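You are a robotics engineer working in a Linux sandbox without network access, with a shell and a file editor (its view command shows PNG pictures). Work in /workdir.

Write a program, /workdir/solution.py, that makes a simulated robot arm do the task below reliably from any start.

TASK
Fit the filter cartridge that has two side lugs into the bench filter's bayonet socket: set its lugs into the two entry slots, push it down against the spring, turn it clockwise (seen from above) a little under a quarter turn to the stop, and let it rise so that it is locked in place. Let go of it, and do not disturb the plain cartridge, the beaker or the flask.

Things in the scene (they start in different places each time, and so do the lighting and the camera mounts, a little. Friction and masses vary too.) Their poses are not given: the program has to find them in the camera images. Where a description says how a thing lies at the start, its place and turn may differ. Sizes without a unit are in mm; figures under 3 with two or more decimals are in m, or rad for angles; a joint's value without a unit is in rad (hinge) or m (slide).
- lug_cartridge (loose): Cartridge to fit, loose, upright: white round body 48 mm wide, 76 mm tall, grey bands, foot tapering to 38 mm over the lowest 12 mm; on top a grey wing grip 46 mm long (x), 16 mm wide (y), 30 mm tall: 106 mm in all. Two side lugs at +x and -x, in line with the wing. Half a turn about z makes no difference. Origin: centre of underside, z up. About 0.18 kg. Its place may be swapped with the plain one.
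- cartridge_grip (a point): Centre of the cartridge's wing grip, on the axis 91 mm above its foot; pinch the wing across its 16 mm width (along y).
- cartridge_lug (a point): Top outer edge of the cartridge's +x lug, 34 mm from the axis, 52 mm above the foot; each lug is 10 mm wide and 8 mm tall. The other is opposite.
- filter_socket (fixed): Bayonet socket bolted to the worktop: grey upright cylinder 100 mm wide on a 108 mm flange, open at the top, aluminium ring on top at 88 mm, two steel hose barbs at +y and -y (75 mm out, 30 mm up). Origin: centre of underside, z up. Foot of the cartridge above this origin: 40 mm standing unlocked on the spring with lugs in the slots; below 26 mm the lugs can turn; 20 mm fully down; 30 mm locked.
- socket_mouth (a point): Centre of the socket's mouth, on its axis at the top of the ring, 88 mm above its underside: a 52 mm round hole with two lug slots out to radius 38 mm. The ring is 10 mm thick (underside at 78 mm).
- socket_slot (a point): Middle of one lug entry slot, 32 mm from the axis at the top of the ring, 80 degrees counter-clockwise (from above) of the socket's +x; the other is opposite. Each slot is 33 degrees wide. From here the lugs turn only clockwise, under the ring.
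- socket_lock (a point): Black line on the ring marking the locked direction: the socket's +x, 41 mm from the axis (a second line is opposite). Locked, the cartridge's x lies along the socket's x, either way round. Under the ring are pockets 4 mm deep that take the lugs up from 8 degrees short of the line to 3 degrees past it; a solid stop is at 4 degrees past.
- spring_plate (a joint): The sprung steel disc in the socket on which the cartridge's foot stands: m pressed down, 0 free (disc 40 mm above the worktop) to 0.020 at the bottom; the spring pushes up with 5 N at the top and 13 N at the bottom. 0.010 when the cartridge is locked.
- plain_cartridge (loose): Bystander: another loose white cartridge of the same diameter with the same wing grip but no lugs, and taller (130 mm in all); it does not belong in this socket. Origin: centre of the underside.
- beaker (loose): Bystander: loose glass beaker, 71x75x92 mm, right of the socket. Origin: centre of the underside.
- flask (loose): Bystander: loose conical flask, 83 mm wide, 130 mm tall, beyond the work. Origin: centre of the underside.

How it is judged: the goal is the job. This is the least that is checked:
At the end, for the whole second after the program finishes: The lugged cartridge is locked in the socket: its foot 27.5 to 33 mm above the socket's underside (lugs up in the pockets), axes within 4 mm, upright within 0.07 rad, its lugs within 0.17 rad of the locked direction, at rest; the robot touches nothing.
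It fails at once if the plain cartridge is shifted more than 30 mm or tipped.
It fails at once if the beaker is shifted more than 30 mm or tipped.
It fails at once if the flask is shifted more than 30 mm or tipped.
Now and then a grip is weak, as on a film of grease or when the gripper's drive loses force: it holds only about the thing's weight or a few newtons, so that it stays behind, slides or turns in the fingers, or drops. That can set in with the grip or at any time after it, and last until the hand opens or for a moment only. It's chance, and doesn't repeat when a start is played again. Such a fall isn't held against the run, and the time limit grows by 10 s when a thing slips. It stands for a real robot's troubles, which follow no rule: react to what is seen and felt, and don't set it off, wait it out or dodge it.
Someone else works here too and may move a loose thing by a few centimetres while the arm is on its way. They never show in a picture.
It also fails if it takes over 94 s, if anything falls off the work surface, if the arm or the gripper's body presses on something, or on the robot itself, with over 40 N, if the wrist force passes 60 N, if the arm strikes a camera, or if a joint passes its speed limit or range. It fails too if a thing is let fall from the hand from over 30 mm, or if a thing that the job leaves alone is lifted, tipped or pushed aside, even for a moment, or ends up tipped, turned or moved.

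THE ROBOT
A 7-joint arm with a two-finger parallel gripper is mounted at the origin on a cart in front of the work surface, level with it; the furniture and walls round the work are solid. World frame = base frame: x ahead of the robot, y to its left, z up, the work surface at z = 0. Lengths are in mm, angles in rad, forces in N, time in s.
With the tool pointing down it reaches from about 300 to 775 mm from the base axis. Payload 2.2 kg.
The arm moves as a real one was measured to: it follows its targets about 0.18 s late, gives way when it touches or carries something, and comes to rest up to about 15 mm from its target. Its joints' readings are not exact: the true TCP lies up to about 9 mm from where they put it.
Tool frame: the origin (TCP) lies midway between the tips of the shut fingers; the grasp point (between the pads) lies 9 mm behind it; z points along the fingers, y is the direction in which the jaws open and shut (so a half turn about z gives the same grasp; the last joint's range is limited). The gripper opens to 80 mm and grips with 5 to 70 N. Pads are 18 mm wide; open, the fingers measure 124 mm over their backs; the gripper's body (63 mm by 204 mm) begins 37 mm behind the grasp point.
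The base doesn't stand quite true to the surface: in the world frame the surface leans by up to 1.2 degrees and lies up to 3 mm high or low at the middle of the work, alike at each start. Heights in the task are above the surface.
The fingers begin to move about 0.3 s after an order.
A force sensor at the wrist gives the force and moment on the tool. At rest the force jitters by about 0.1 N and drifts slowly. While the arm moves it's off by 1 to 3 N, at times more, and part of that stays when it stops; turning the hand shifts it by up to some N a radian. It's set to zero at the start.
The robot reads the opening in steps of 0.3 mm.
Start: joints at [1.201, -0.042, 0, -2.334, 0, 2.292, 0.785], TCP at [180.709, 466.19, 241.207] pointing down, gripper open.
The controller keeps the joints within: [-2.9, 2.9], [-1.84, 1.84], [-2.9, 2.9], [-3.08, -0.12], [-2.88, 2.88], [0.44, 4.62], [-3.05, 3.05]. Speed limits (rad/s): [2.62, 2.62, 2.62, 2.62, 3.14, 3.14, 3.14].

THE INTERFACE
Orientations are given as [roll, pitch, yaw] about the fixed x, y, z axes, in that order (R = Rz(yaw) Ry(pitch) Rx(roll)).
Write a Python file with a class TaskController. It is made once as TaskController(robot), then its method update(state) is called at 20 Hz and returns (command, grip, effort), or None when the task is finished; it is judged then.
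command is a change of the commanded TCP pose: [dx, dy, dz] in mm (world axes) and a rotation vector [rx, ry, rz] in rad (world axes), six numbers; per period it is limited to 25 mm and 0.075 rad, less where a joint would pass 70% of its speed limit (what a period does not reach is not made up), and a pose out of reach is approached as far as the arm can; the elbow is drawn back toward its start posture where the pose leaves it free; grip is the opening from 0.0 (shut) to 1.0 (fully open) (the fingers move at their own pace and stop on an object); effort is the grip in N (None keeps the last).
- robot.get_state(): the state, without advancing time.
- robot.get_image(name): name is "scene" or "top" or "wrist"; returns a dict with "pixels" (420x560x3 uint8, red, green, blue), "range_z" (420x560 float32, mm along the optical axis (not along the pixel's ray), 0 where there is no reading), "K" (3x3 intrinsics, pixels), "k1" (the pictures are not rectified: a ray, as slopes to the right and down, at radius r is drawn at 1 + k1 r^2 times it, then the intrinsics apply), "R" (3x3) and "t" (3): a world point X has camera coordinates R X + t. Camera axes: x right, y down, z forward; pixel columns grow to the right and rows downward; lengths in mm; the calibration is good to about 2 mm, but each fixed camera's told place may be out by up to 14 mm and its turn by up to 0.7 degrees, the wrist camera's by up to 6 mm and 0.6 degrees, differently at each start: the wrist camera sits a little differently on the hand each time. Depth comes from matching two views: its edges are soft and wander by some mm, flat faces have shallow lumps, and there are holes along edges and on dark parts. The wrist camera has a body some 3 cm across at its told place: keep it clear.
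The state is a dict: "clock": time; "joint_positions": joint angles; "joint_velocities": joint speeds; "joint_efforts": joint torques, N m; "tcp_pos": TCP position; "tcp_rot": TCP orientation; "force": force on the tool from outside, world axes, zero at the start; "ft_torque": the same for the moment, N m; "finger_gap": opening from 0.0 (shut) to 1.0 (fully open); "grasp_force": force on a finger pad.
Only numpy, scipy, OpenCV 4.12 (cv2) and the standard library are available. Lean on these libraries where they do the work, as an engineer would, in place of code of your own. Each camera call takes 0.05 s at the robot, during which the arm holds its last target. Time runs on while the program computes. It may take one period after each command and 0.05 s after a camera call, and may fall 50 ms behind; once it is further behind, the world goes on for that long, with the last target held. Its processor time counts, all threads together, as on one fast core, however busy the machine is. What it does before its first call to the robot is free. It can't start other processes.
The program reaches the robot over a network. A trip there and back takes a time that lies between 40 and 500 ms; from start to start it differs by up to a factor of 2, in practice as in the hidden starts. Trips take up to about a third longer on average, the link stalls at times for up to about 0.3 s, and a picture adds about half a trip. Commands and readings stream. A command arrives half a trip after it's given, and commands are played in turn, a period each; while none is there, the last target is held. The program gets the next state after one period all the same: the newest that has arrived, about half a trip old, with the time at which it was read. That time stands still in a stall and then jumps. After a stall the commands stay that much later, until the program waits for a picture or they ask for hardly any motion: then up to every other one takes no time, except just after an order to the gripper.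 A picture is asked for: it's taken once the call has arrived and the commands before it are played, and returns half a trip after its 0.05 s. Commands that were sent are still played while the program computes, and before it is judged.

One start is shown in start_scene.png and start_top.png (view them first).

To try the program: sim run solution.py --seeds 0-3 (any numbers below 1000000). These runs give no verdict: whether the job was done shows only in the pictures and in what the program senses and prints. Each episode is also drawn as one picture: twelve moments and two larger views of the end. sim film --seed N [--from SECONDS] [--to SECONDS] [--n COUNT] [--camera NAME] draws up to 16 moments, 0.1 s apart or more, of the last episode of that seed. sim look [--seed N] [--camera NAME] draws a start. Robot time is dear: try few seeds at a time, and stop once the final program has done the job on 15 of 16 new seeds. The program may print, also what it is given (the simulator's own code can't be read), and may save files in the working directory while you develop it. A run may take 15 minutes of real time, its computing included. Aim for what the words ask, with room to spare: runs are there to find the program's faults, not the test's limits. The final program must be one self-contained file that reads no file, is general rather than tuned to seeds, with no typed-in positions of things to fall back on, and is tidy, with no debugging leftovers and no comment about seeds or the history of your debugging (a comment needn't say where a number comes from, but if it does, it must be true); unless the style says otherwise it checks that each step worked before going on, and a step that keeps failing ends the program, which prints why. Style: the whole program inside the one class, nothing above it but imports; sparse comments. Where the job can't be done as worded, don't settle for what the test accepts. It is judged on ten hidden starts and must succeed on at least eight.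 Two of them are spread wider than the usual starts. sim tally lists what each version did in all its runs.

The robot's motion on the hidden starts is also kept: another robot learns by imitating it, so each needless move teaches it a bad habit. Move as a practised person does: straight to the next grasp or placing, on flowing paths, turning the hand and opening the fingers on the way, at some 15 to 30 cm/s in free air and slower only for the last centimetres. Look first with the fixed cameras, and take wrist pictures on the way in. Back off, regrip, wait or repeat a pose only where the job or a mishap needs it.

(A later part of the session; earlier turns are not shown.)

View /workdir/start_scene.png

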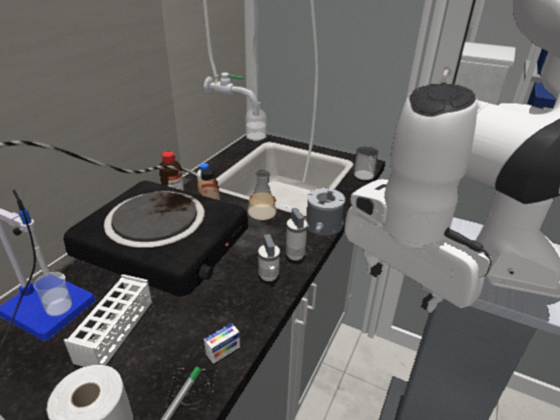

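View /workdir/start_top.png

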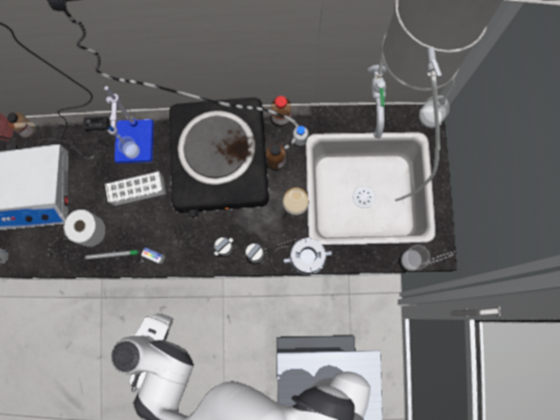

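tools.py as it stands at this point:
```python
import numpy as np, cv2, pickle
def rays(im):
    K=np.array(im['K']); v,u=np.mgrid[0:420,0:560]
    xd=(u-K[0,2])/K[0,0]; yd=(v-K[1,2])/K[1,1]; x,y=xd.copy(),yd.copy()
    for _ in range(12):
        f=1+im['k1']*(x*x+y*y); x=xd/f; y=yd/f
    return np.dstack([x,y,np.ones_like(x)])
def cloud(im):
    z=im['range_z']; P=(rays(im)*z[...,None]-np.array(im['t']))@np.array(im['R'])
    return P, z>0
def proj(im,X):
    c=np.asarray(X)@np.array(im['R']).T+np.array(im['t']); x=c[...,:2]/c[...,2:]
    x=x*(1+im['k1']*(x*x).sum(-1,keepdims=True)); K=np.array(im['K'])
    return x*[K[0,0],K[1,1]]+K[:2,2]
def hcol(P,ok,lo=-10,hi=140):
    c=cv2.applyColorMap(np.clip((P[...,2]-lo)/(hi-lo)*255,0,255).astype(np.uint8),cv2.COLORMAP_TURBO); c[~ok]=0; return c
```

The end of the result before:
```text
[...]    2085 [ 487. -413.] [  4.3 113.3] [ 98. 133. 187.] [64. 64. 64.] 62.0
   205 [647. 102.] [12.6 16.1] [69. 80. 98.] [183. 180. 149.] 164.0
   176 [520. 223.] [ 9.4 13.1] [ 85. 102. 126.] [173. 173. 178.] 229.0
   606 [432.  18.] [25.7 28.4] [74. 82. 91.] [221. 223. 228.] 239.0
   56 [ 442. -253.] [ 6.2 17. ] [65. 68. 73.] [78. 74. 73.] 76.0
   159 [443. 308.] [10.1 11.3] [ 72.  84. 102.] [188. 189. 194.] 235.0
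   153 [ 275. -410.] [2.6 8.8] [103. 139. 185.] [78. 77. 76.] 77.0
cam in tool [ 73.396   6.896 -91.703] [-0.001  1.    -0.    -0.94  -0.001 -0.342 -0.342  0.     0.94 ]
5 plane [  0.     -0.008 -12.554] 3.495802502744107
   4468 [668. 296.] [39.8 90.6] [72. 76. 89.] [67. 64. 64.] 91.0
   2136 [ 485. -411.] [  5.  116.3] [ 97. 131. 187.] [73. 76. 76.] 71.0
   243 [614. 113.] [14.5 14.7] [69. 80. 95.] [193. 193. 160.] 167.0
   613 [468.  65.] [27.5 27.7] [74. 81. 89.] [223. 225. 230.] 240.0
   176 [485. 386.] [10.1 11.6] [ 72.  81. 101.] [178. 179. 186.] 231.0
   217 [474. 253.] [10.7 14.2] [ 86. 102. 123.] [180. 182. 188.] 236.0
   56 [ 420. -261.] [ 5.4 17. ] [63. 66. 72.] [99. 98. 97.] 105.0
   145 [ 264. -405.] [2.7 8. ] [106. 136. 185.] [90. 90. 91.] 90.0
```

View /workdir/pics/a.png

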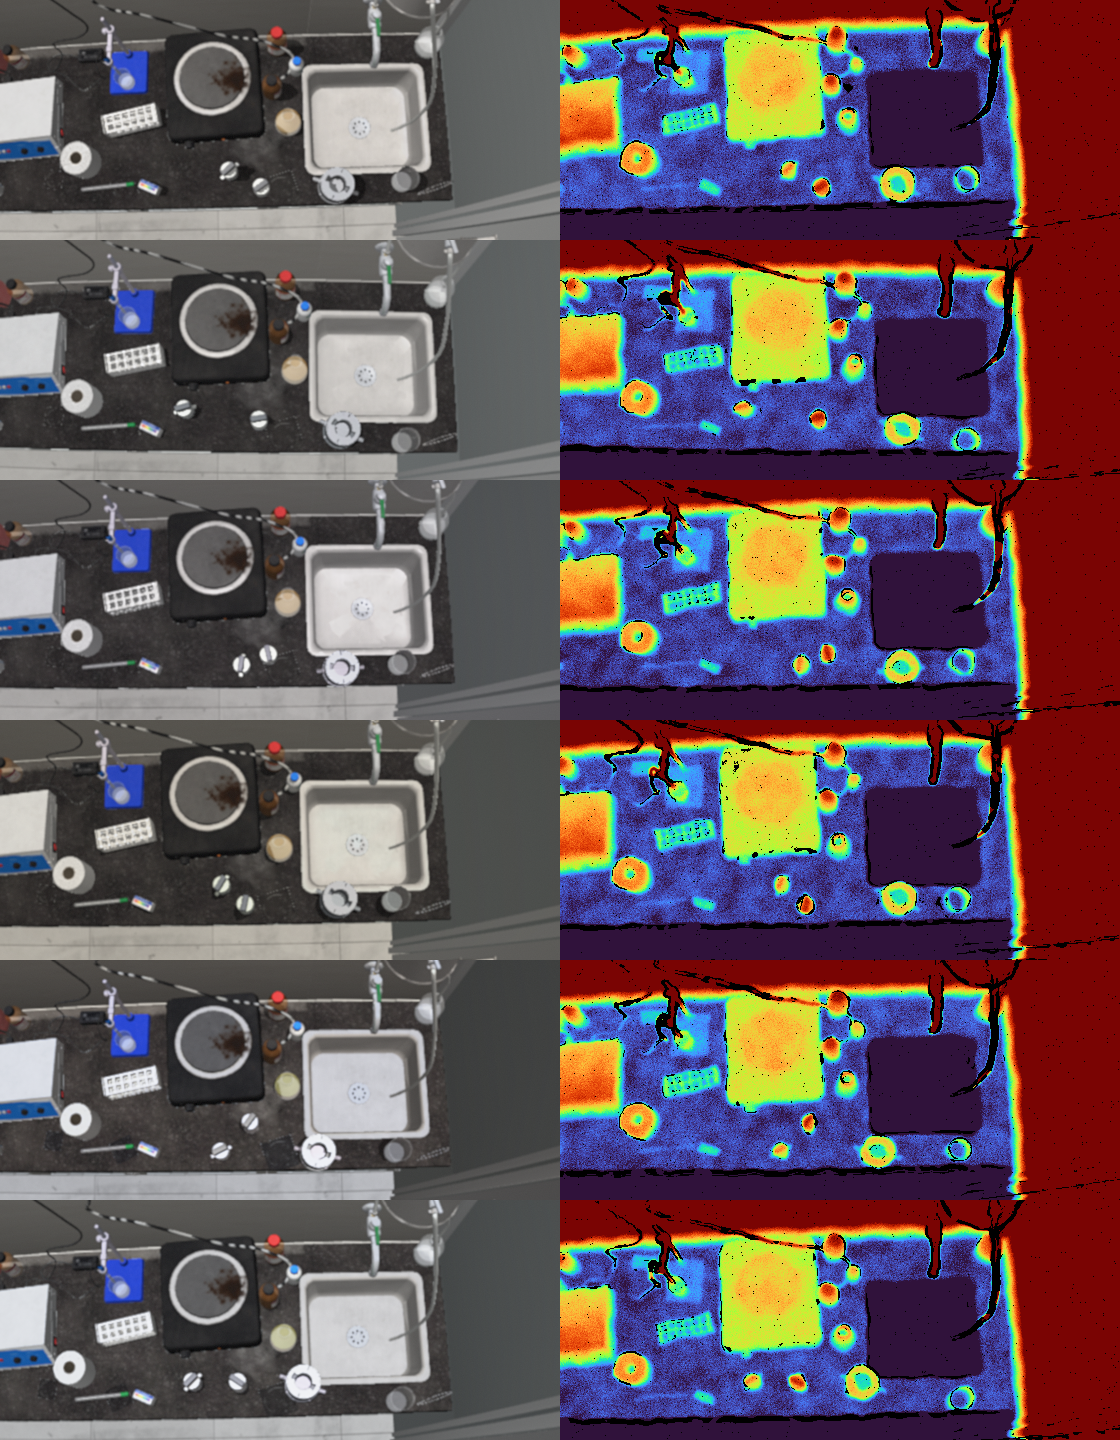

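```bash
cd /workdir; cat > probe1.py <<'E'
import numpy as np, pickle, time, os, cv2
from scipy import ndimage as ni
from scipy.spatial.transform import Rotation as Rot
def rays(im):
    K=np.array(im['K']); v,u=np.mgrid[0:420,0:560]
    xd=(u-K[0,2])/K[0,0]; yd=(v-K[1,2])/K[1,1]; x,y=xd.copy(),yd.copy()
    for _ in range(5):
        f=1+im['k1']*(x*x+y*y); x=xd/f; y=yd/f
    return np.dstack([x,y,np.ones_like(x)])
def cloud(im):
    z=im['range_z']; P=(rays(im)*z[...,None]-np.array(im['t']))@np.array(im['R'])
    return P, z>0
class TaskController:
    def __init__(s, robot):
        s.r=robot; s.log=[]; s.pics=[]; s.g=1.; s.st=robot.get_state()
        s.p=s.st['tcp_pos'].copy(); s.yaw=s.st['tcp_rot'][2]; s.gen=s.run()
    def pic(s,n,tag):
        im=s.r.get_image(n); s.pics.append((tag,im,s.st,s.r.get_state())); return im
    def update(s,st):
        s.st=st
        c=next(s.gen,None)
        if c is None:
            pickle.dump((s.log,s.pics),open('/workdir/data/p%d.pkl'%(abs(s.pics[0][1]['t'][0])*1000),'wb')); print('p%d'%(abs(s.pics[0][1]['t'][0])*1000)); return None
        s.log.append((st,s.p.copy(),s.yaw,s.g))
        return c,s.g,50.
    def move(s,p,yaw,T):
        p0,y0=s.p.copy(),s.yaw; n=int(T*20)
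        for i in range(1,n+1):
            u=i/n; u=u**3*(10-15*u+6*u*u)
            q=p0+(np.array(p)-p0)*u; y=y0+(yaw-y0)*u
            c=np.r_[q-s.p,0,0,y-s.yaw]; s.p,s.yaw=q,y
            yield c
    def wait(s,T):
        for i in range(int(T*20)): yield np.zeros(6)
    def run(s):
        im=s.pic('top','top'); P,ok=cloud(im)
        r=np.hypot(P[...,0],P[...,1]); zone=ok&(r>280)&(r<780)&(P[...,0]>350)&(P[...,0]<570)
        z0=np.median(P[zone&(abs(P[...,2])<25)][:,2]); H=P[...,2]-z0
        lab,n=ni.label(zone&(H>60)&(H<200)); cs=[]
        for i in range(1,n+1):
            m=lab==i
            if im['pixels'][m].mean()<130: continue
            if 500<m.sum()<800: sock=P[m][:,:2].mean(0)
            if 120<m.sum()<280: cs.append((np.percentile(H[m],90),i))
        m=lab==min(cs)[1]; c=P[m][:,:2].mean(0)
        g=im['pixels'].mean(2); d=P[...,:2]-c; m=ok&(np.linalg.norm(d,axis=2)<19)&(H>60)
        a=np.arctan2(d[m][:,1],d[m][:,0]); w=g[m].mean()-g[m]
        yaw=np.angle((w*np.exp(2j*a)).sum())/2; yaw=(yaw-1.3+np.pi/2)%np.pi-np.pi/2+1.3
        print('coarse',c,yaw,sock)
        yield from s.move([*c,175],yaw,2.2)
        s.pic('wrist','hover_moving')
        yield from s.wait(1)
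        im=s.pic('wrist','hover'); P,ok=cloud(im)
        m=ok&(np.linalg.norm(P[...,:2]-c,axis=2)<60)&(P[...,2]>85)&(P[...,2]<120)
        Q=P[m]; zt=np.percentile(Q[:,2],80); Q=Q[Q[:,2]>zt-4]
        c=Q[:,:2].mean(0); v=np.linalg.eigh(np.cov(Q[:,:2].T))[1][:,1]
        y2=(np.arctan2(v[1],v[0])-yaw+np.pi/2)%np.pi-np.pi/2+yaw
        print('fine',c,zt,y2)
        off=s.p-s.st['tcp_pos']; print('off',off)
        s.g=.6
        yield from s.move(np.r_[c,135]+off,y2,.8)
        yield from s.wait(.8)
        s.pic('wrist','near')
        off=s.p-s.st['tcp_pos']; print('off',off)
        yield from s.move(np.r_[c,zt-16]+off,y2,.8)
        yield from s.wait(.8)
        print('err',s.st['tcp_pos']-np.r_[c,zt-16])
        s.g=0
        yield from s.wait(1.5)
        s.pic('wrist','grasped')
        yield from s.move(s.p+[0,0,155],y2,1.2)
        yield from s.move([*sock,s.p[2]],1.4,1.8)
        yield from s.move([*sock,s.p[2]-30],1.4,.6)
        yield from s.wait(1)
        s.pic('wrist','socket'); s.pic('scene','socket_scene')
        for d in ([3,0,0],[3,0,0],[-3,0,0],[-3,0,0],[0,3,0],[0,3,0],[0,-3,0],[0,-3,0]):
            yield from s.move(s.p+d,s.yaw,.3)
            yield from s.wait(.7)
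        yield from s.move(s.p,0,1.6)
        yield from s.wait(1)
        s.pic('wrist','socket0')
E
sim run probe1.py --seeds 0-3; ls pics
```

```text
seed 0: ran (28.92 s)
  peaks (forces smoothed over 0.04 s; joint_speed as a share of its limit): {'wrist_N': 2.86, 'joint_speed': 0.47}
  printed:
    coarse [517.66956396 431.83115848] 1.8687240062981598 [456.85914559 -38.41117248]
    fine [522.82633433 427.76345864] 109.2137721701694 1.8799826789679612
    off [ 2.40665497  3.92640503 -1.66732198]
    off [ 4.5995777   3.86184393 -1.80366467]
    err [-0.20049268  0.65423841  0.48037421]
    p153736
seed 1: ran (30.66 s)
  peaks (forces smoothed over 0.04 s; joint_speed as a share of its limit): {'wrist_N': 2.71, 'joint_speed': 0.56}
  printed:
    coarse [492.12305974 313.89938035] 2.608815236254287 [443.85364523 -32.02961458]
    fine [509.07797978 289.740685  ] 110.09541287326432 2.586401291517431
    off [ 3.5900147   3.64196168 -1.52750638]
    off [ 4.87059967  4.0036119  -1.20661908]
    err [-0.61796443  1.04497646  0.57551375]
    p158151
seed 2: ran (28.78 s)
  peaks (forces smoothed over 0.04 s; joint_speed as a share of its limit): {'wrist_N': 3.32, 'joint_speed': 0.45}; upsets: ['lug_cartridge was moved 19 mm at 2.4 s']
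  printed:
    coarse [505.6426981  290.03209598] 2.169731183047241 [455.0882028  -32.92572791]
    fine [521.26717986 273.02768296] 108.03177857406943 2.2918324093245372
    off [ 3.55205754  2.89942627 -1.31373908]
    off [ 5.31170838  1.66229452 -1.67227277]
    err [-0.16213136  0.08206383  0.22796109]
    p160586
seed 3: ran (29.38 s)
  peaks (forces smoothed over 0.04 s; joint_speed as a share of its limit): {'wrist_N': 3.95, 'joint_speed': 0.6}; upsets: ['lug_cartridge was moved 25 mm at 1.9 s']
  printed:
    coarse [448.72177072 241.11527595] -0.06869778526985426 [438.06233037 -59.86032654]
    fine [447.49778536 268.24303657] 110.28762354426448 -0.5843343685169233
    off [ 4.39476368  5.44560118 -1.55175283]
    off [ 3.15361545  6.85295785 -1.03167939]
    err [-0.54872714  1.44697058 -0.29691561]
    p137973
seed 0 drawn, picture: /workdir/pics/film_10_0.png
seed 1 drawn, picture: /workdir/pics/film_10_1.png
seed 2 drawn, picture: /workdir/pics/film_10_2.png
seed 3 drawn, picture: /workdir/pics/film_10_3.png
4 run
a.png
b.png
film_10_0.png
film_10_1.png
film_10_2.png
film_10_3.png
w.png
```

```bash
cd /workdir; cat > v2.py <<'E'
from tools import *
import glob
for j,f in enumerate(sorted(glob.glob('data/p*.pkl'))):
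    log,pics=pickle.load(open(f,'rb')); A=[];B=[]
    for tag,im,s0,s1 in pics:
        if tag in('hover','grasped','socket'):
            P,ok=cloud(im); A.append(im['pixels'][...,::-1]); B.append(hcol(P,ok,*((-10,140) if tag!='socket' else (40,240))))
    cv2.imwrite(f'pics/p{j}.png',np.vstack([np.hstack(A),np.hstack(B)]))
E
python3 v2.py
```

View /workdir/pics/p0.png

View /workdir/pics/p2.png

View /workdir/pics/film_10_3.png

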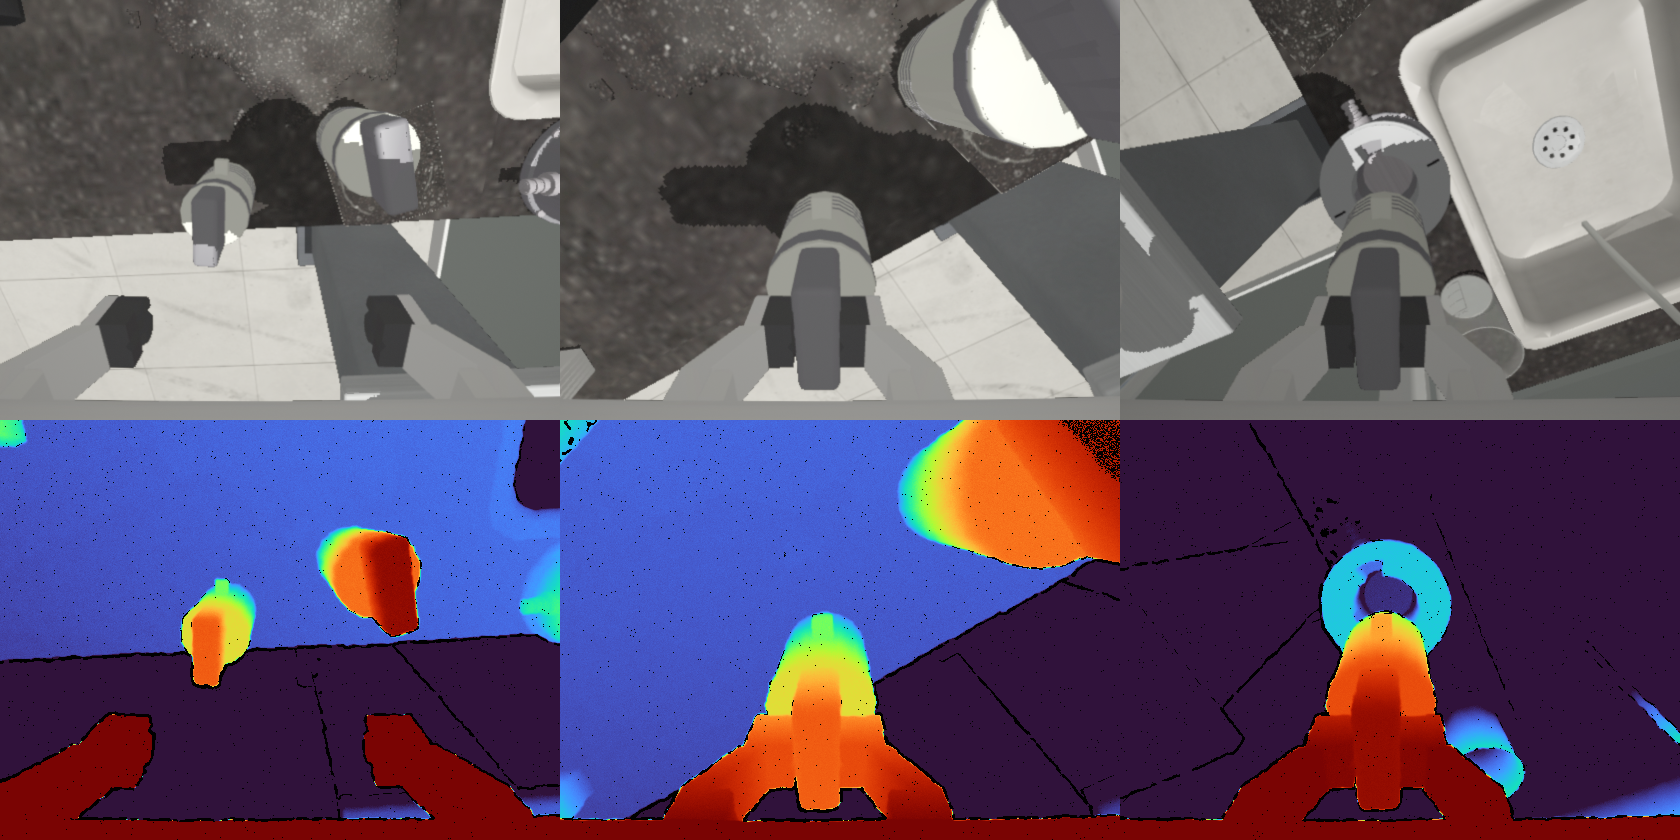

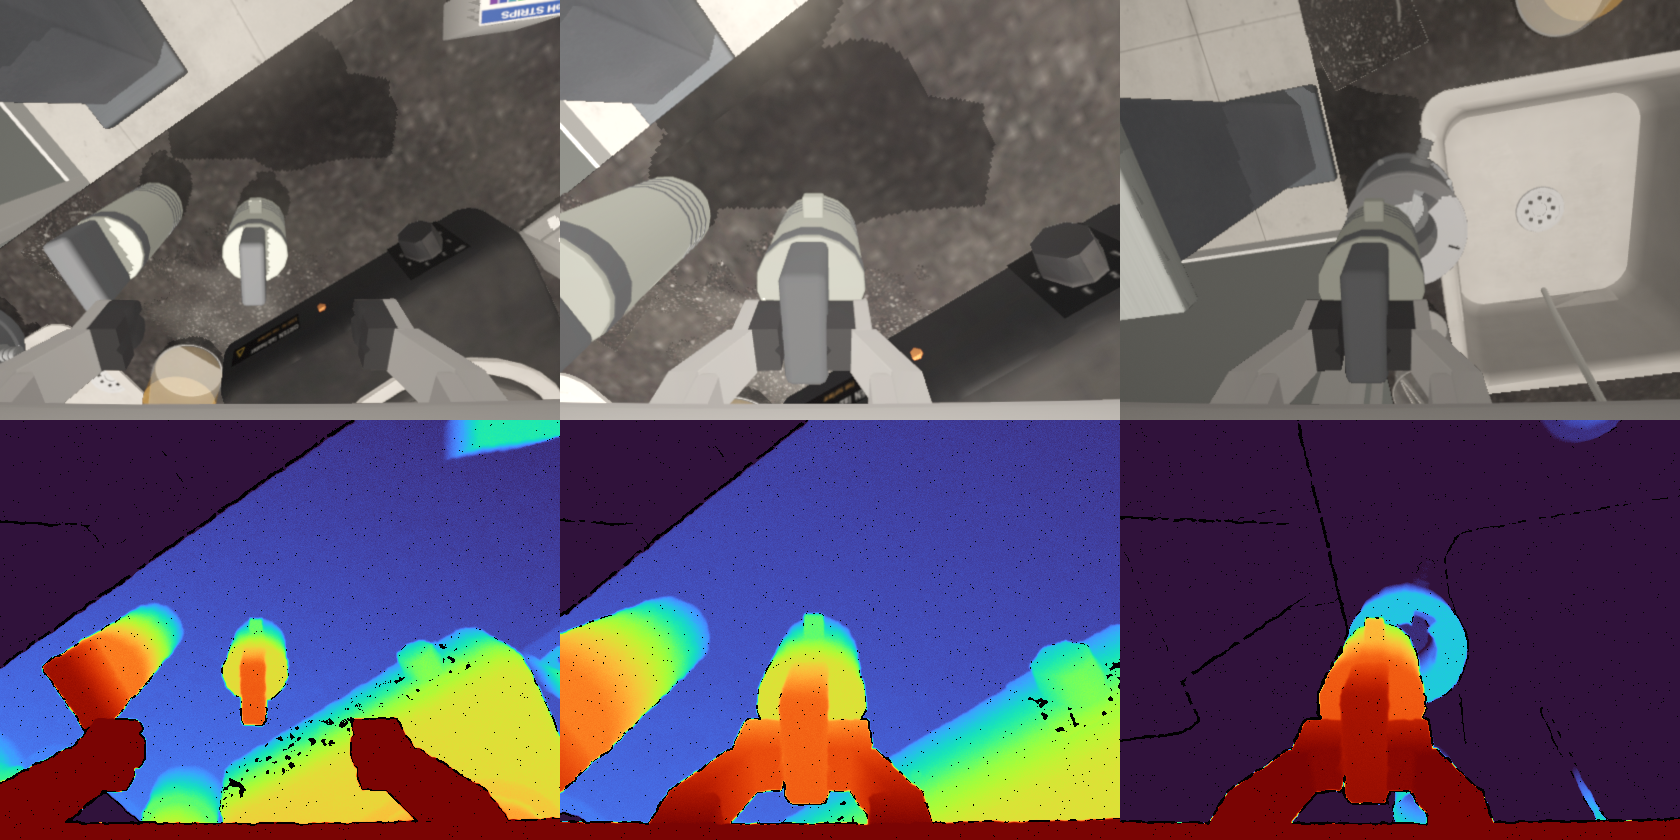

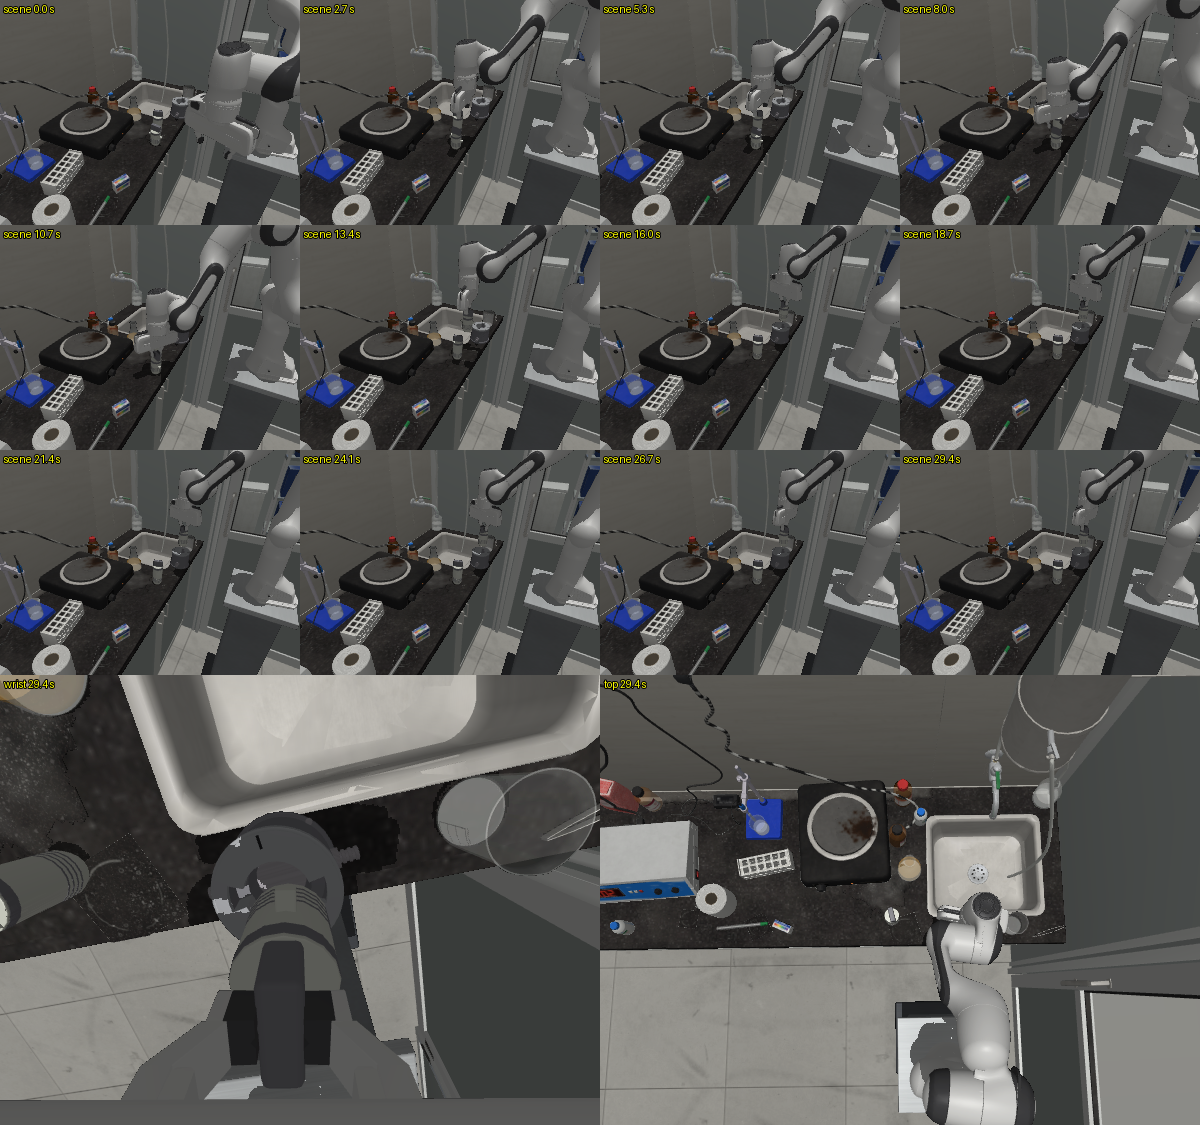

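```bash
cd /workdir; cat > v3.py <<'E'
from tools import *
import glob,sys
from scipy.spatial.transform import Rotation as Rot
np.set_printoptions(precision=1,suppress=True,linewidth=200)
f=sorted(glob.glob('data/p*.pkl'))[1]
log,pics=pickle.load(open(f,'rb'))
for i,(st,p,y,g) in enumerate(log):
    if i%3: continue
    e=(Rot.from_euler('xyz',st['tcp_rot'])*Rot.from_euler('xyz',[np.pi,0,y]).inv()).as_rotvec()*57.3
    print(i,'%.2f'%st['clock'],p,st['tcp_pos']-p,e,st['force'],'%.2f %.1f %.1f %.1f'%(st['ft_torque'][2],g,st['finger_gap']*80,st['grasp_force']))
for tag,im,s0,s1 in pics: print(tag,s0['clock'],s1['clock'])
E
python3 v3.py
```

```text
0 0.00 [180.9 466.5 242. ] [-0.  0.  0.] [ 0.1 -0.  -0. ] [0. 0. 0.] -0.00 1.0 80.0 0.0
3 0.50 [183.1 466.3 241.6] [-2.2  0.2  0.4] [ 0.1 -0.  -0.3] [ 0.  -0.1  0. ] 0.01 1.0 80.0 0.0
6 0.65 [191.4 465.5 239.9] [-10.5   1.1   2.1] [ 0.1 -0.  -1.2] [-0.1  0.   0.1] 0.01 1.0 80.0 0.0
9 0.82 [208.2 463.7 236.6] [-27.3   2.8   5.4] [ 0.1 -0.  -3.1] [-0.1 -0.3 -0.1] 0.01 1.0 80.0 0.0
12 0.94 [233.8 461.1 231.5] [-52.9   5.4  10.5] [ 0.1 -0.  -6. ] [-0.3 -0.4  0. ] 0.01 1.0 80.0 0.0
15 1.12 [267.3 457.6 224.8] [-84.    8.   17.2] [  0.1  -0.  -10. ] [-0.9  0.6 -0.1] -0.01 1.0 80.0 0.0
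18 1.27 [306.7 453.6 217. ] [-114.6    8.4   24.1] [  0.    0.  -13.7] [-1.   0.4 -0.1] -0.01 1.0 80.0 0.0
21 1.39 [349.3 449.2 208.5] [-142.4    8.5   30.2] [ -0.    0.1 -17. ] [-1.2  0.7 -0.2] -0.01 1.0 80.0 0.0
24 1.53 [391.8 444.8 200. ] [-159.9    8.5   34.5] [  0.1  -0.  -19.2] [-1.5  0.8 -0.3] 0.00 1.0 80.0 0.0
27 1.68 [431.2 440.7 192.2] [-165.     7.7   36.2] [  0.1  -0.2 -20. ] [-1.3  0.2 -0.2] -0.01 1.0 80.0 0.0
30 1.86 [464.8 437.3 185.5] [-151.6    4.8   34.2] [ -0.1  -0.6 -18.6] [-0.1 -1.1 -0.4] 0.00 1.0 80.0 0.0
33 2.02 [490.4 434.6 180.4] [-129.9    1.4   30.3] [ -0.3  -1.1 -16.2] [ 0.6  0.3 -0.3] 0.02 1.0 80.0 0.0
36 2.13 [507.1 432.9 177.1] [-119.9    0.3   27.5] [ -0.3  -1.2 -15.2] [-1.5  0.1  0.5] -0.01 1.0 80.0 0.0
39 2.30 [515.5 432.1 175.4] [-89.1  -1.6  20.9] [ -0.1  -1.6 -11.5] [-1.3  1.1  0.7] 0.00 1.0 80.0 0.0
42 2.47 [517.6 431.8 175. ] [-54.4  -6.   13.7] [-0.4 -1.7 -7.7] [-1.   0.3  0. ] -0.01 1.0 80.0 0.0
45 3.21 [517.7 431.8 175. ] [-1.9 -4.9  1.4] [-0.6 -1.3 -1.2] [-1.8 -0.3 -0.3] -0.00 1.0 80.0 0.0
48 3.32 [517.7 431.8 175. ] [-2.  -4.5  1.8] [-0.5 -1.3 -1.2] [-1.7 -0.5 -0.1] -0.00 1.0 80.0 0.0
51 3.50 [517.7 431.8 175. ] [-2.  -4.4  1.9] [-0.5 -1.3 -1.2] [-1.6 -0.1 -0.1] 0.00 1.0 80.0 0.0
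54 3.67 [517.7 431.8 175. ] [-2.  -4.4  1.8] [-0.5 -1.3 -1.2] [-1.7 -0.3 -0.2] -0.00 1.0 80.0 0.0
57 3.79 [517.7 431.8 175. ] [-2.2 -4.3  1.8] [-0.5 -1.2 -1.2] [-1.7 -0.3  0. ] 0.00 1.0 80.0 0.0
60 3.97 [517.7 431.8 175. ] [-2.3 -4.1  1.7] [-0.4 -1.2 -1.2] [-1.8 -0.3 -0.2] -0.00 1.0 80.0 0.0
63 4.10 [517.7 431.8 175. ] [-2.4 -4.   1.7] [-0.3 -1.1 -1.2] [-1.8 -0.4 -0.1] -0.00 1.0 80.0 0.0
66 4.82 [518.  431.8 173. ] [-3.1 -3.4  3.6] [-0.  -0.9 -1.3] [-1.7 -0.2 -0.1] -0.00 0.6 80.0 0.0
69 4.97 [519.8 431.8 163.5] [-4.8 -3.3 13. ] [-0.  -0.9 -1.4] [-1.6 -0.2  0.1] 0.01 0.6 80.0 0.0
72 5.09 [522.3 431.7 149.3] [-7.4 -3.3 27.2] [-0.  -0.9 -1.6] [-1.6 -0.1 -0. ] -0.00 0.6 80.0 0.0
75 5.27 [524.5 431.7 137.6] [-9.6 -3.2 38.9] [-0.  -0.8 -1.8] [-1.5 -0.4  0.2] -0.01 0.6 80.0 0.0
78 5.42 [525.2 431.7 133.4] [-10.7  -3.6  40.9] [-0.1 -0.7 -1.9] [-1.8  0.1  0. ] 0.00 0.6 78.2 0.0
81 5.57 [525.2 431.7 133.3] [-10.8  -5.   32.8] [-0.4 -0.2 -1.8] [-2.2 -0.7  1.1] 0.00 0.6 65.3 0.0
84 5.67 [525.2 431.7 133.3] [-9.7 -5.6 23.2] [-0.5 -0.1 -1.7] [-1.1 -0.1  0.8] 0.00 0.6 54.4 0.0
87 5.88 [525.2 431.7 133.3] [-6.9 -5.9  5.6] [-0.6  0.1 -1.6] [-1.4 -0.7  0.1] 0.01 0.6 48.2 0.0
90 6.01 [525.2 431.7 133.3] [-5.8 -5.5  0.6] [-0.6  0.1 -1.5] [-1.7  0.1 -0.2] -0.00 0.6 47.9 0.0
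93 6.15 [525.2 431.7 133.3] [-5.1 -4.6  0.9] [-0.5  0.1 -1.5] [-1.6 -0.2  0.1] 0.00 0.6 47.9 0.0
96 6.28 [525.2 431.7 133.2] [-4.6 -3.9  1.9] [-0.4  0.  -1.5] [-1.8 -0.2  0.2] 0.00 0.6 47.9 0.0
99 7.02 [525.5 431.7 129. ] [-4.9 -3.5  6.3] [-0.2  0.1 -1.5] [-1.8 -0.1  0. ] 0.01 0.6 47.9 0.0
102 7.17 [526.1 431.7 117.2] [-5.5 -3.4 18.1] [-0.2  0.1 -1.5] [-1.9  0.1 -0.2] 0.00 0.6 47.9 0.0
105 7.32 [526.8 431.6 102.9] [-6.3 -3.4 32.4] [-0.2  0.1 -1.5] [-1.7 -0.2  0. ] 0.00 0.6 47.9 0.0
108 7.44 [527.3 431.6  93.5] [-6.8 -3.3 41.8] [-0.2  0.1 -1.5] [-1.9 -0.1  0.1] 0.01 0.6 47.9 0.0
111 7.61 [527.4 431.6  91.4] [-7.  -3.5 41.3] [-0.2  0.2 -1.6] [-1.7 -0.1  0.4] 0.01 0.6 47.9 0.0
114 7.78 [527.4 431.6  91.4] [-6.6 -3.8 29.9] [-0.3  0.2 -1.6] [-1.8  0.1  0.5] -0.00 0.6 47.9 0.0
117 7.93 [527.4 431.6  91.4] [-6.5 -4.5 13.9] [-0.3  0.3 -1.6] [-1.7  0.9  0.3] -0.00 0.6 47.9 0.0
120 8.06 [527.4 431.6  91.4] [-6.5 -4.9  4.3] [-0.4  0.3 -1.6] [-1.6  0.  -0.8] -0.00 0.6 47.9 0.0
123 8.22 [527.4 431.6  91.4] [-6.  -4.5  0.7] [-0.4  0.4 -1.6] [-1.7 -0.3  0.1] -0.01 0.6 47.9 0.0
126 8.38 [527.4 431.6  91.4] [-5.1 -3.5  1.9] [-0.2  0.3 -1.6] [-1.6 -0.4 -0.2] 0.00 0.6 47.9 0.0
129 8.53 [527.4 431.6  91.4] [-4.8 -3.2  2.3] [-0.2  0.2 -1.6] [-1.9 -0.1  0.1] -0.01 0.0 47.9 0.0
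132 8.67 [527.4 431.6  91.4] [-4.8 -3.1  2.3] [-0.1  0.2 -1.7] [-1.8 -0.4  0. ] -0.00 0.0 47.9 0.0
135 8.82 [527.4 431.6  91.4] [-4.8 -3.1  2.3] [-0.1  0.2 -1.6] [-1.8 -0.3  0.1] 0.00 0.0 47.9 0.0
138 8.92 [527.4 431.6  91.4] [-4.8 -3.1  2.3] [-0.1  0.2 -1.6] [-1.8 -0.3  0.1] -0.00 0.0 47.9 0.0
141 9.13 [527.4 431.6  91.4] [-4.8 -3.1  2.3] [-0.1  0.2 -1.6] [-1.8 -0.2  0.1] 0.02 0.0 47.9 0.0
144 9.27 [527.4 431.6  91.4] [-4.8 -3.2  2.3] [-0.1  0.2 -1.6] [-1.4 -0.2  0.2] 0.01 0.0 37.9 0.0
147 9.42 [527.4 431.6  91.4] [-4.8 -3.2  2.3] [-0.1  0.3 -1.6] [-1.7 -0.2 -0. ] 0.01 0.0 23.2 0.0
150 9.58 [527.4 431.6  91.4] [-4.8 -3.1  2.3] [-0.1  0.2 -1.6] [-1.7 -0.3 -0.2] -0.00 0.0 15.6 49.7
153 9.71 [527.4 431.6  91.4] [-4.8 -3.1  2.3] [-0.1  0.3 -1.6] [-1.6 -0.  -0.4] 0.01 0.0 15.6 49.7
156 9.88 [527.4 431.6  91.4] [-4.8 -3.1  2.3] [-0.1  0.3 -1.5] [-1.7 -0.1 -0.3] 0.01 0.0 15.6 49.7
159 10.55 [527.4 431.6  92.2] [-4.8 -3.2  1.5] [-0.1  0.3 -1.5] [-1.5 -0.1  0. ] 0.00 0.0 15.6 49.7
162 10.72 [527.4 431.6 101.4] [-4.8 -3.1 -7.7] [-0.1  0.3 -1.5] [-1.9 -0.4 -0.2] 0.01 0.0 15.6 49.7
165 10.88 [527.4 431.6 123.9] [ -4.8  -3.2 -30.2] [-0.1  0.3 -1.5] [-1.7 -0.1  0.3] 0.02 0.0 15.6 49.7
168 11.03 [527.4 431.6 156.9] [ -4.8  -3.1 -63.1] [-0.1  0.3 -1.5] [-1.8 -0.3 -0.3] -0.00 0.0 15.6 49.7
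171 11.19 [527.4 431.6 192.7] [ -4.2  -2.7 -98.3] [-0.1  0.2 -1.5] [-2.3 -0.2 -1.8] -0.00 0.0 15.6 49.7
174 11.33 [527.4 431.6 222.8] [  -1.7   -0.6 -121.9] [ 0.2 -0.1 -1.5] [-2.3 -0.4 -2.9] -0.01 0.0 15.6 49.7
177 11.48 [527.4 431.6 240.9] [   0.4    1.3 -117.7] [ 0.3 -0.2 -1.4] [-1.7  0.  -3.3] 0.00 0.0 15.6 49.7
180 11.63 [527.4 431.6 246.3] [  1.5   2.5 -88.6] [ 0.5 -0.3 -1.4] [-1.8 -0.9 -0.3] 0.00 0.0 15.6 49.7
183 11.79 [527.3 430.9 246.4] [  1.2   3.3 -49.5] [ 0.6 -0.3 -1.4] [-2.1 -0.7 -1. ] -0.01 0.0 15.6 49.7
186 11.93 [525.9 421.5 246.4] [  1.6  12.  -21.1] [ 0.7 -0.3 -0.8] [-0.5 -1.1 -0.2] 0.01 0.0 15.6 49.7
189 12.05 [522.  395.7 246.4] [ 4.6 37.1 -7.3] [ 0.7 -0.3  0.7] [-1.9 -0.  -0.9] 0.00 0.0 15.6 49.7
192 12.24 [515.4 351.5 246.4] [10.8 80.8 -2.6] [ 0.7 -0.2  3.3] [-1.7 -0.  -1.8] 0.00 0.0 15.6 49.7
195 12.39 [506.4 291.4 246.4] [ 20.7 139.4  -2.7] [ 0.6 -0.2  6.7] [-2.2  0.5 -1.5] 0.00 0.0 15.6 49.7
198 12.49 [495.8 221.  246.4] [ 33.1 205.4  -3.5] [ 0.5 -0.1 10.4] [-1.9  2.  -0.9] -0.01 0.0 15.6 49.7
201 12.68 [484.9 148.  246.4] [ 45.6 250.2  -6.3] [ 0.   0.6 12.7] [-2.1  1.2 -1.8] -0.02 0.0 15.6 49.7
204 12.83 [474.7  80.4 246.4] [ 56.3 269.1  -5.9] [-0.4  0.7 13.5] [-2.7  1.9 -0.6] -0.02 0.0 15.6 49.7
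207 12.97 [466.4  25.  246.4] [ 61.8 263.1  -4.1] [-0.7  0.8 13.2] [ 0.   0.4 -0.3] -0.02 0.0 15.6 49.7
210 13.11 [460.7 -13.2 246.4] [ 60.6 233.7  -2.3] [-0.6  1.  11.5] [-0.6  1.8 -1.5] -0.01 0.0 15.6 49.7
213 13.29 [457.7 -33.  246.4] [ 48.  157.8  -1.2] [-0.6  1.2  7.4] [-0.2 -0.3 -2.6] -0.01 0.0 15.6 49.7
216 13.41 [456.9 -38.3 246.4] [ 36.9 110.5  -1.1] [-0.5  1.3  4.8] [ 0.3 -0.9 -1.6] 0.00 0.0 15.6 49.7
219 13.57 [456.9 -38.4 245.3] [21.8 55.2 -0.6] [-0.2  1.2  1.6] [-0.9 -0.8 -2. ] -0.00 0.0 15.6 49.7
222 13.74 [456.9 -38.4 236. ] [11.9 18.6  8.2] [ 0.   1.1 -0.6] [-1.5 -0.8 -1. ] 0.00 0.0 15.6 49.7
225 13.84 [456.9 -38.4 222.7] [ 8.6  6.6 21.2] [ 0.1  1.1 -1.3] [-1.2 -1.3 -1.1] -0.01 0.0 15.6 49.7
228 14.01 [456.9 -38.4 216.6] [ 6.5 -0.3 26.8] [ 0.2  1.1 -1.7] [-0.8 -0.2 -1. ] 0.01 0.0 15.6 49.7
231 14.18 [456.9 -38.4 216.4] [ 5.9  0.6 25.3] [ 0.1  0.9 -1.5] [-0.3  0.3 -0.7] 0.00 0.0 15.6 49.7
234 14.32 [456.9 -38.4 216.4] [ 4.   1.5 20. ] [ 0.   0.6 -1.4] [-0.3  0.5 -0.9] -0.00 0.0 15.6 49.7
237 14.48 [456.9 -38.4 216.4] [1.6 1.1 9.4] [-0.2  0.5 -1.3] [-0.8  0.4 -1.2] -0.00 0.0 15.6 49.7
240 14.63 [456.9 -38.4 216.4] [1.  0.6 2. ] [-0.4  0.6 -1.2] [-0.5 -0.3 -2. ] -0.01 0.0 15.6 49.7
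243 14.78 [456.9 -38.4 216.4] [1.2 0.3 0.6] [-0.5  0.6 -1.2] [-0.6  0.2 -1.3] 0.00 0.0 15.6 49.7
246 14.91 [456.9 -38.4 216.4] [1.3 0.1 0.8] [-0.6  0.6 -1.1] [-0.7  0.2 -1.5] -0.00 0.0 15.6 49.7
249 15.09 [456.9 -38.4 216.4] [ 1.4 -0.2  0.9] [-0.7  0.6 -1.1] [-0.7  0.2 -1.2] -0.00 0.0 15.6 49.7
252 16.25 [458.4 -38.4 216.4] [-0.1 -0.9  1.3] [-0.9  0.6 -1. ] [-0.4  0.1 -1.5] -0.01 0.0 15.6 49.7
255 16.40 [459.9 -38.4 216.4] [-1.6 -0.9  1.3] [-0.9  0.6 -1. ] [-0.6  0.  -1.5] 0.00 0.0 15.6 49.7
258 16.59 [459.9 -38.4 216.4] [-1.6 -0.9  1.3] [-0.9  0.6 -1. ] [-0.5 -0.1 -1.4] 0.00 0.0 15.6 49.7
261 16.74 [459.9 -38.4 216.4] [-1.6 -0.9  1.4] [-1.   0.6 -1. ] [-0.5 -0.  -1.3] 0.00 0.0 15.6 49.7
264 16.88 [459.9 -38.4 216.4] [-1.4 -0.8  1.5] [-1.   0.5 -0.9] [-0.2  0.1 -1.2] 0.01 0.0 15.6 49.7
267 17.05 [459.9 -38.4 216.4] [-1.3 -0.8  1.5] [-1.   0.5 -0.9] [-0.4 -0.1 -1.3] 0.00 0.0 15.6 49.7
270 17.18 [460.  -38.4 216.4] [-1.4 -0.8  1.5] [-1.1  0.5 -0.9] [-0.5  0.  -1.3] 0.00 0.0 15.6 49.7
273 17.32 [462.2 -38.4 216.4] [-3.6 -0.8  1.4] [-1.1  0.5 -0.9] [-0.3 -0.1 -1.4] 0.00 0.0 15.6 49.7
276 17.49 [462.9 -38.4 216.4] [-4.3 -0.9  1.4] [-1.1  0.5 -0.9] [-0.5 -0.  -1.3] 0.00 0.0 15.6 49.7
279 17.65 [462.9 -38.4 216.4] [-4.3 -0.9  1.4] [-1.1  0.5 -0.9] [-0.5 -0.1 -1.5] 0.01 0.0 15.6 49.7
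282 17.78 [462.9 -38.4 216.4] [-4.1 -0.8  1.3] [-1.   0.5 -0.9] [-0.5  0.  -1.3] 0.01 0.0 15.6 49.7
285 17.94 [462.9 -38.4 216.4] [-3.8 -0.7  0.8] [-1.   0.4 -0.9] [-0.5  0.1 -1.2] 0.01 0.0 15.6 49.7
288 18.07 [462.9 -38.4 216.4] [-3.7 -0.6  0.5] [-1.   0.4 -0.9] [-0.5  0.4 -1. ] -0.00 0.0 15.6 49.7
291 18.22 [462.2 -38.4 216.4] [-3.1 -0.6  0.3] [-1.   0.4 -0.9] [-0.3  0.1 -1.3] 0.00 0.0 15.6 49.7
294 18.39 [460.  -38.4 216.4] [-0.8 -0.6  0.4] [-1.   0.4 -0.9] [-0.4 -0.1 -1.3] 0.00 0.0 15.6 49.7
297 18.52 [459.9 -38.4 216.4] [-0.7 -0.6  0.4] [-1.   0.4 -0.9] [-0.5  0.1 -1.1] 0.01 0.0 15.6 49.7
300 18.68 [459.9 -38.4 216.4] [-0.7 -0.7  0.4] [-1.   0.4 -0.9] [-0.3  0.1 -1.2] -0.01 0.0 15.6 49.7
303 18.83 [459.9 -38.4 216.4] [-0.7 -0.7  0.4] [-1.1  0.4 -0.9] [-0.6  0.3 -1.2] -0.00 0.0 15.6 49.7
306 18.99 [459.9 -38.4 216.4] [-0.7 -0.9  0.5] [-1.1  0.4 -0.9] [-0.5 -0.1 -1.3] -0.00 0.0 15.6 49.7
309 19.14 [459.9 -38.4 216.4] [-0.7 -1.   0.5] [-1.1  0.4 -0.9] [-0.6 -0.  -1.4] 0.01 0.0 15.6 49.7
312 19.27 [458.4 -38.4 216.4] [ 0.8 -1.   0.5] [-1.1  0.4 -0.9] [-0.4  0.1 -1.3] -0.01 0.0 15.6 49.7
315 19.44 [456.9 -38.4 216.4] [ 2.3 -1.   0.5] [-1.1  0.4 -0.9] [-0.4  0.2 -1.3] -0.00 0.0 15.6 49.7
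318 19.57 [456.9 -38.4 216.4] [ 2.3 -1.   0.5] [-1.1  0.4 -0.9] [-0.2  0.2 -1.4] -0.00 0.0 15.6 49.7
321 19.73 [456.9 -38.4 216.4] [ 2.3 -1.   0.5] [-1.1  0.4 -0.9] [-0.3  0.1 -1.1] -0.01 0.0 15.6 49.7
324 19.89 [456.9 -38.4 216.4] [ 2.3 -1.1  0.5] [-1.1  0.4 -0.9] [-0.4  0.1 -1.1] -0.01 0.0 15.6 49.7
327 20.03 [456.9 -38.4 216.4] [ 2.2 -1.3  0.5] [-1.1  0.4 -0.9] [-0.3  0.  -1.3] -0.00 0.0 15.6 49.7
330 20.19 [456.9 -38.3 216.4] [ 2.2 -1.4  0.5] [-1.1  0.4 -0.9] [-0.2  0.1 -1.2] 0.01 0.0 15.6 49.7
333 20.35 [456.9 -36.  216.4] [ 2.2 -3.6  0.5] [-1.1  0.4 -0.9] [-0.4  0.2 -1.2] -0.01 0.0 15.6 49.7
336 20.48 [456.9 -35.4 216.4] [ 2.3 -4.3  0.6] [-1.1  0.4 -0.9] [-0.3  0.2 -1.2] 0.00 0.0 15.6 49.7
339 20.61 [456.9 -35.4 216.4] [ 2.3 -4.3  0.6] [-1.1  0.4 -0.9] [-0.4  0.1 -1.2] -0.00 0.0 15.6 49.7
342 20.79 [456.9 -35.4 216.4] [ 2.3 -3.8  0.6] [-1.1  0.4 -0.9] [-0.5 -0.3 -1.4] -0.01 0.0 15.6 49.7
345 20.93 [456.9 -35.4 216.4] [ 2.4 -2.3  0.6] [-1.1  0.4 -0.8] [-0.8  0.1 -1.6] 0.00 0.0 15.6 49.7
348 21.03 [456.9 -35.4 216.4] [ 2.5 -1.4  0.6] [-1.   0.4 -0.7] [-0.5  0.3 -1.3] -0.01 0.0 15.6 49.7
351 21.24 [456.9 -34.8 216.4] [ 2.5 -1.9  0.6] [-1.   0.4 -0.7] [-0.5  0.  -1.3] -0.01 0.0 15.6 49.7
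354 21.39 [456.9 -32.5 216.4] [ 2.5 -4.3  0.6] [-1.   0.4 -0.7] [-0.6  0.1 -1.1] -0.00 0.0 15.6 49.7
357 21.55 [456.9 -32.4 216.4] [ 2.5 -4.5  0.6] [-1.   0.4 -0.7] [-0.9  0.4 -1.3] -0.01 0.0 15.6 49.7
360 21.63 [456.9 -32.4 216.4] [ 2.5 -4.4  0.6] [-1.   0.4 -0.7] [-0.5  0.  -1.4] 0.01 0.0 15.6 49.7
363 21.83 [456.9 -32.4 216.4] [ 2.6 -3.6  0.6] [-1.   0.4 -0.6] [-0.2  0.3 -1.2] -0.00 0.0 15.6 49.7
366 21.98 [456.9 -32.4 216.4] [ 2.7 -2.   0.6] [-1.   0.4 -0.5] [-0.7  0.2 -1.2] 0.00 0.0 15.6 49.7
369 22.13 [456.9 -32.4 216.4] [ 2.7 -1.4  0.6] [-1.   0.4 -0.4] [-0.5  0.1 -1.3] 0.00 0.0 15.6 49.7
372 22.15 [456.9 -33.9 216.4] [2.7 0.1 0.6] [-1.   0.4 -0.4] [-0.8  0.3 -1.4] -0.00 0.0 15.6 49.7
375 22.45 [456.9 -35.4 216.4] [2.7 1.4 0.6] [-1.   0.4 -0.5] [-0.5  0.1 -1.3] -0.00 0.0 15.6 49.7
378 22.59 [456.9 -35.4 216.4] [2.7 1.4 0.6] [-1.   0.4 -0.5] [-0.4  0.2 -1. ] -0.01 0.0 15.6 49.7
381 22.72 [456.9 -35.4 216.4] [2.7 1.3 0.6] [-1.   0.4 -0.5] [-0.5  0.2 -1.1] -0.00 0.0 15.6 49.7
384 22.85 [456.9 -35.4 216.4] [2.6 0.5 0.6] [-1.   0.4 -0.6] [-0.2  0.5 -1.4] -0.00 0.0 15.6 49.7
387 23.05 [456.9 -35.4 216.4] [ 2.5 -1.1  0.6] [-1.   0.4 -0.8] [-0.8 -0.  -0.9] -0.01 0.0 15.6 49.7
390 23.20 [456.9 -35.5 216.4] [ 2.5 -1.2  0.6] [-1.   0.4 -0.8] [-0.5  0.1 -1.2] -0.00 0.0 15.6 49.7
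393 23.33 [456.9 -37.8 216.4] [2.5 1.1 0.6] [-1.   0.4 -0.8] [-0.5  0.2 -1.3] -0.00 0.0 15.6 49.7
396 23.48 [456.9 -38.4 216.4] [2.5 1.8 0.6] [-1.   0.4 -0.8] [-0.4 -0.2 -1.4] 0.00 0.0 15.6 49.7
399 23.62 [456.9 -38.4 216.4] [2.5 1.8 0.6] [-1.   0.4 -0.8] [-0.6  0.2 -1.4] 0.00 0.0 15.6 49.7
402 23.79 [456.9 -38.4 216.4] [2.4 1.  0.6] [-1.   0.4 -0.9] [-0.5  0.4 -1.2] -0.00 0.0 15.6 49.7
405 23.93 [456.9 -38.4 216.4] [ 2.3 -0.4  0.6] [-1.   0.4 -0.9] [-0.2  0.1 -1.6] -0.00 0.0 15.6 49.7
408 24.06 [456.9 -38.4 216.4] [ 2.3 -1.1  0.6] [-1.   0.4 -0.9] [-0.5  0.1 -1.6] 0.00 0.0 15.6 49.7
411 24.06 [456.9 -38.4 216.4] [ 2.3 -1.1  0.6] [-1.   0.4 -0.8] [-0.5  0.1 -1.6] 0.00 0.0 15.6 49.7
414 24.40 [456.9 -38.4 216.4] [ 2.3 -1.1  0.6] [-1.   0.4  1.4] [-0.5  0.1 -1.5] -0.01 0.0 15.6 49.7
417 24.54 [456.9 -38.4 216.4] [ 2.3 -1.1  0.6] [-1.   0.5  7.4] [-0.4  0.2 -1.5] -0.01 0.0 15.6 49.7
420 24.70 [456.9 -38.4 216.4] [ 2.3 -1.1  0.6] [-0.9  0.6 17.2] [-0.5  0.2 -1.7] -0.01 0.0 15.6 49.7
423 24.82 [456.9 -38.4 216.4] [ 2.2 -1.3  0.6] [-0.9  0.7 29.8] [-0.7  0.3 -1.6] 0.01 0.0 15.6 49.7
426 24.95 [456.9 -38.4 216.4] [ 2.2 -2.1  0.6] [-0.6  0.7 42.9] [-0.2  0.2 -1.6] 0.02 0.0 15.6 49.7
429 25.13 [456.9 -38.4 216.4] [ 2.  -3.4  0.6] [-0.4  0.6 50. ] [-0.2 -0.  -1.4] 0.01 0.0 15.6 49.7
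432 25.29 [456.9 -38.4 216.4] [ 2.  -3.4  0.6] [-0.3  0.6 51. ] [ 0.5 -0.  -1.1] 0.01 0.0 15.6 49.7
435 25.38 [456.9 -38.4 216.4] [ 2.  -3.3  0.6] [-0.3  0.6 51.2] [-0.3  0.2 -1.7] -0.00 0.0 15.6 49.7
438 25.59 [456.9 -38.4 216.4] [ 2.1 -3.2  0.6] [-0.4  0.6 37.3] [ 2.  -0.9 -1.6] -0.01 0.0 15.6 49.7
441 25.73 [456.9 -38.4 216.4] [ 2.  -3.2  0.6] [-0.5  0.5 26.9] [ 0.6 -0.8 -1.1] -0.03 0.0 15.6 49.7
444 25.86 [456.9 -38.4 216.4] [ 2.  -3.2  0.6] [-0.6  0.5 17.3] [ 2.1 -1.1 -1.1] -0.03 0.0 15.6 49.7
447 26.05 [456.9 -38.4 216.4] [ 2.1 -3.   0.6] [-0.6  0.5  8. ] [ 1.7 -2.  -1.3] -0.04 0.0 15.6 49.7
450 26.18 [456.9 -38.4 216.4] [ 2.1 -2.9  0.6] [-0.7  0.5  4.9] [ 1.9 -1.8 -1.6] -0.03 0.0 15.6 49.7
453 26.35 [456.9 -38.4 216.4] [ 2.1 -2.8  0.6] [-0.7  0.4  3.5] [ 2.2 -2.  -1.4] -0.02 0.0 15.6 49.7
456 26.50 [456.9 -38.4 216.4] [ 2.1 -2.8  0.6] [-0.7  0.4  3.1] [ 1.9 -1.8 -1.2] -0.02 0.0 15.6 49.7
459 26.64 [456.9 -38.4 216.4] [ 2.1 -2.8  0.6] [-0.7  0.4  3. ] [ 2.1 -2.  -1.5] -0.03 0.0 15.6 49.7
top 0.0 0.3417
hover_moving 2.5333 3.1333
hover 4.1583 4.725
near 6.275 6.8833
grasped 9.975 10.5
socket 15.1417 15.6917
socket_scene 15.1417 16.2
socket0 26.7917 27.475
```

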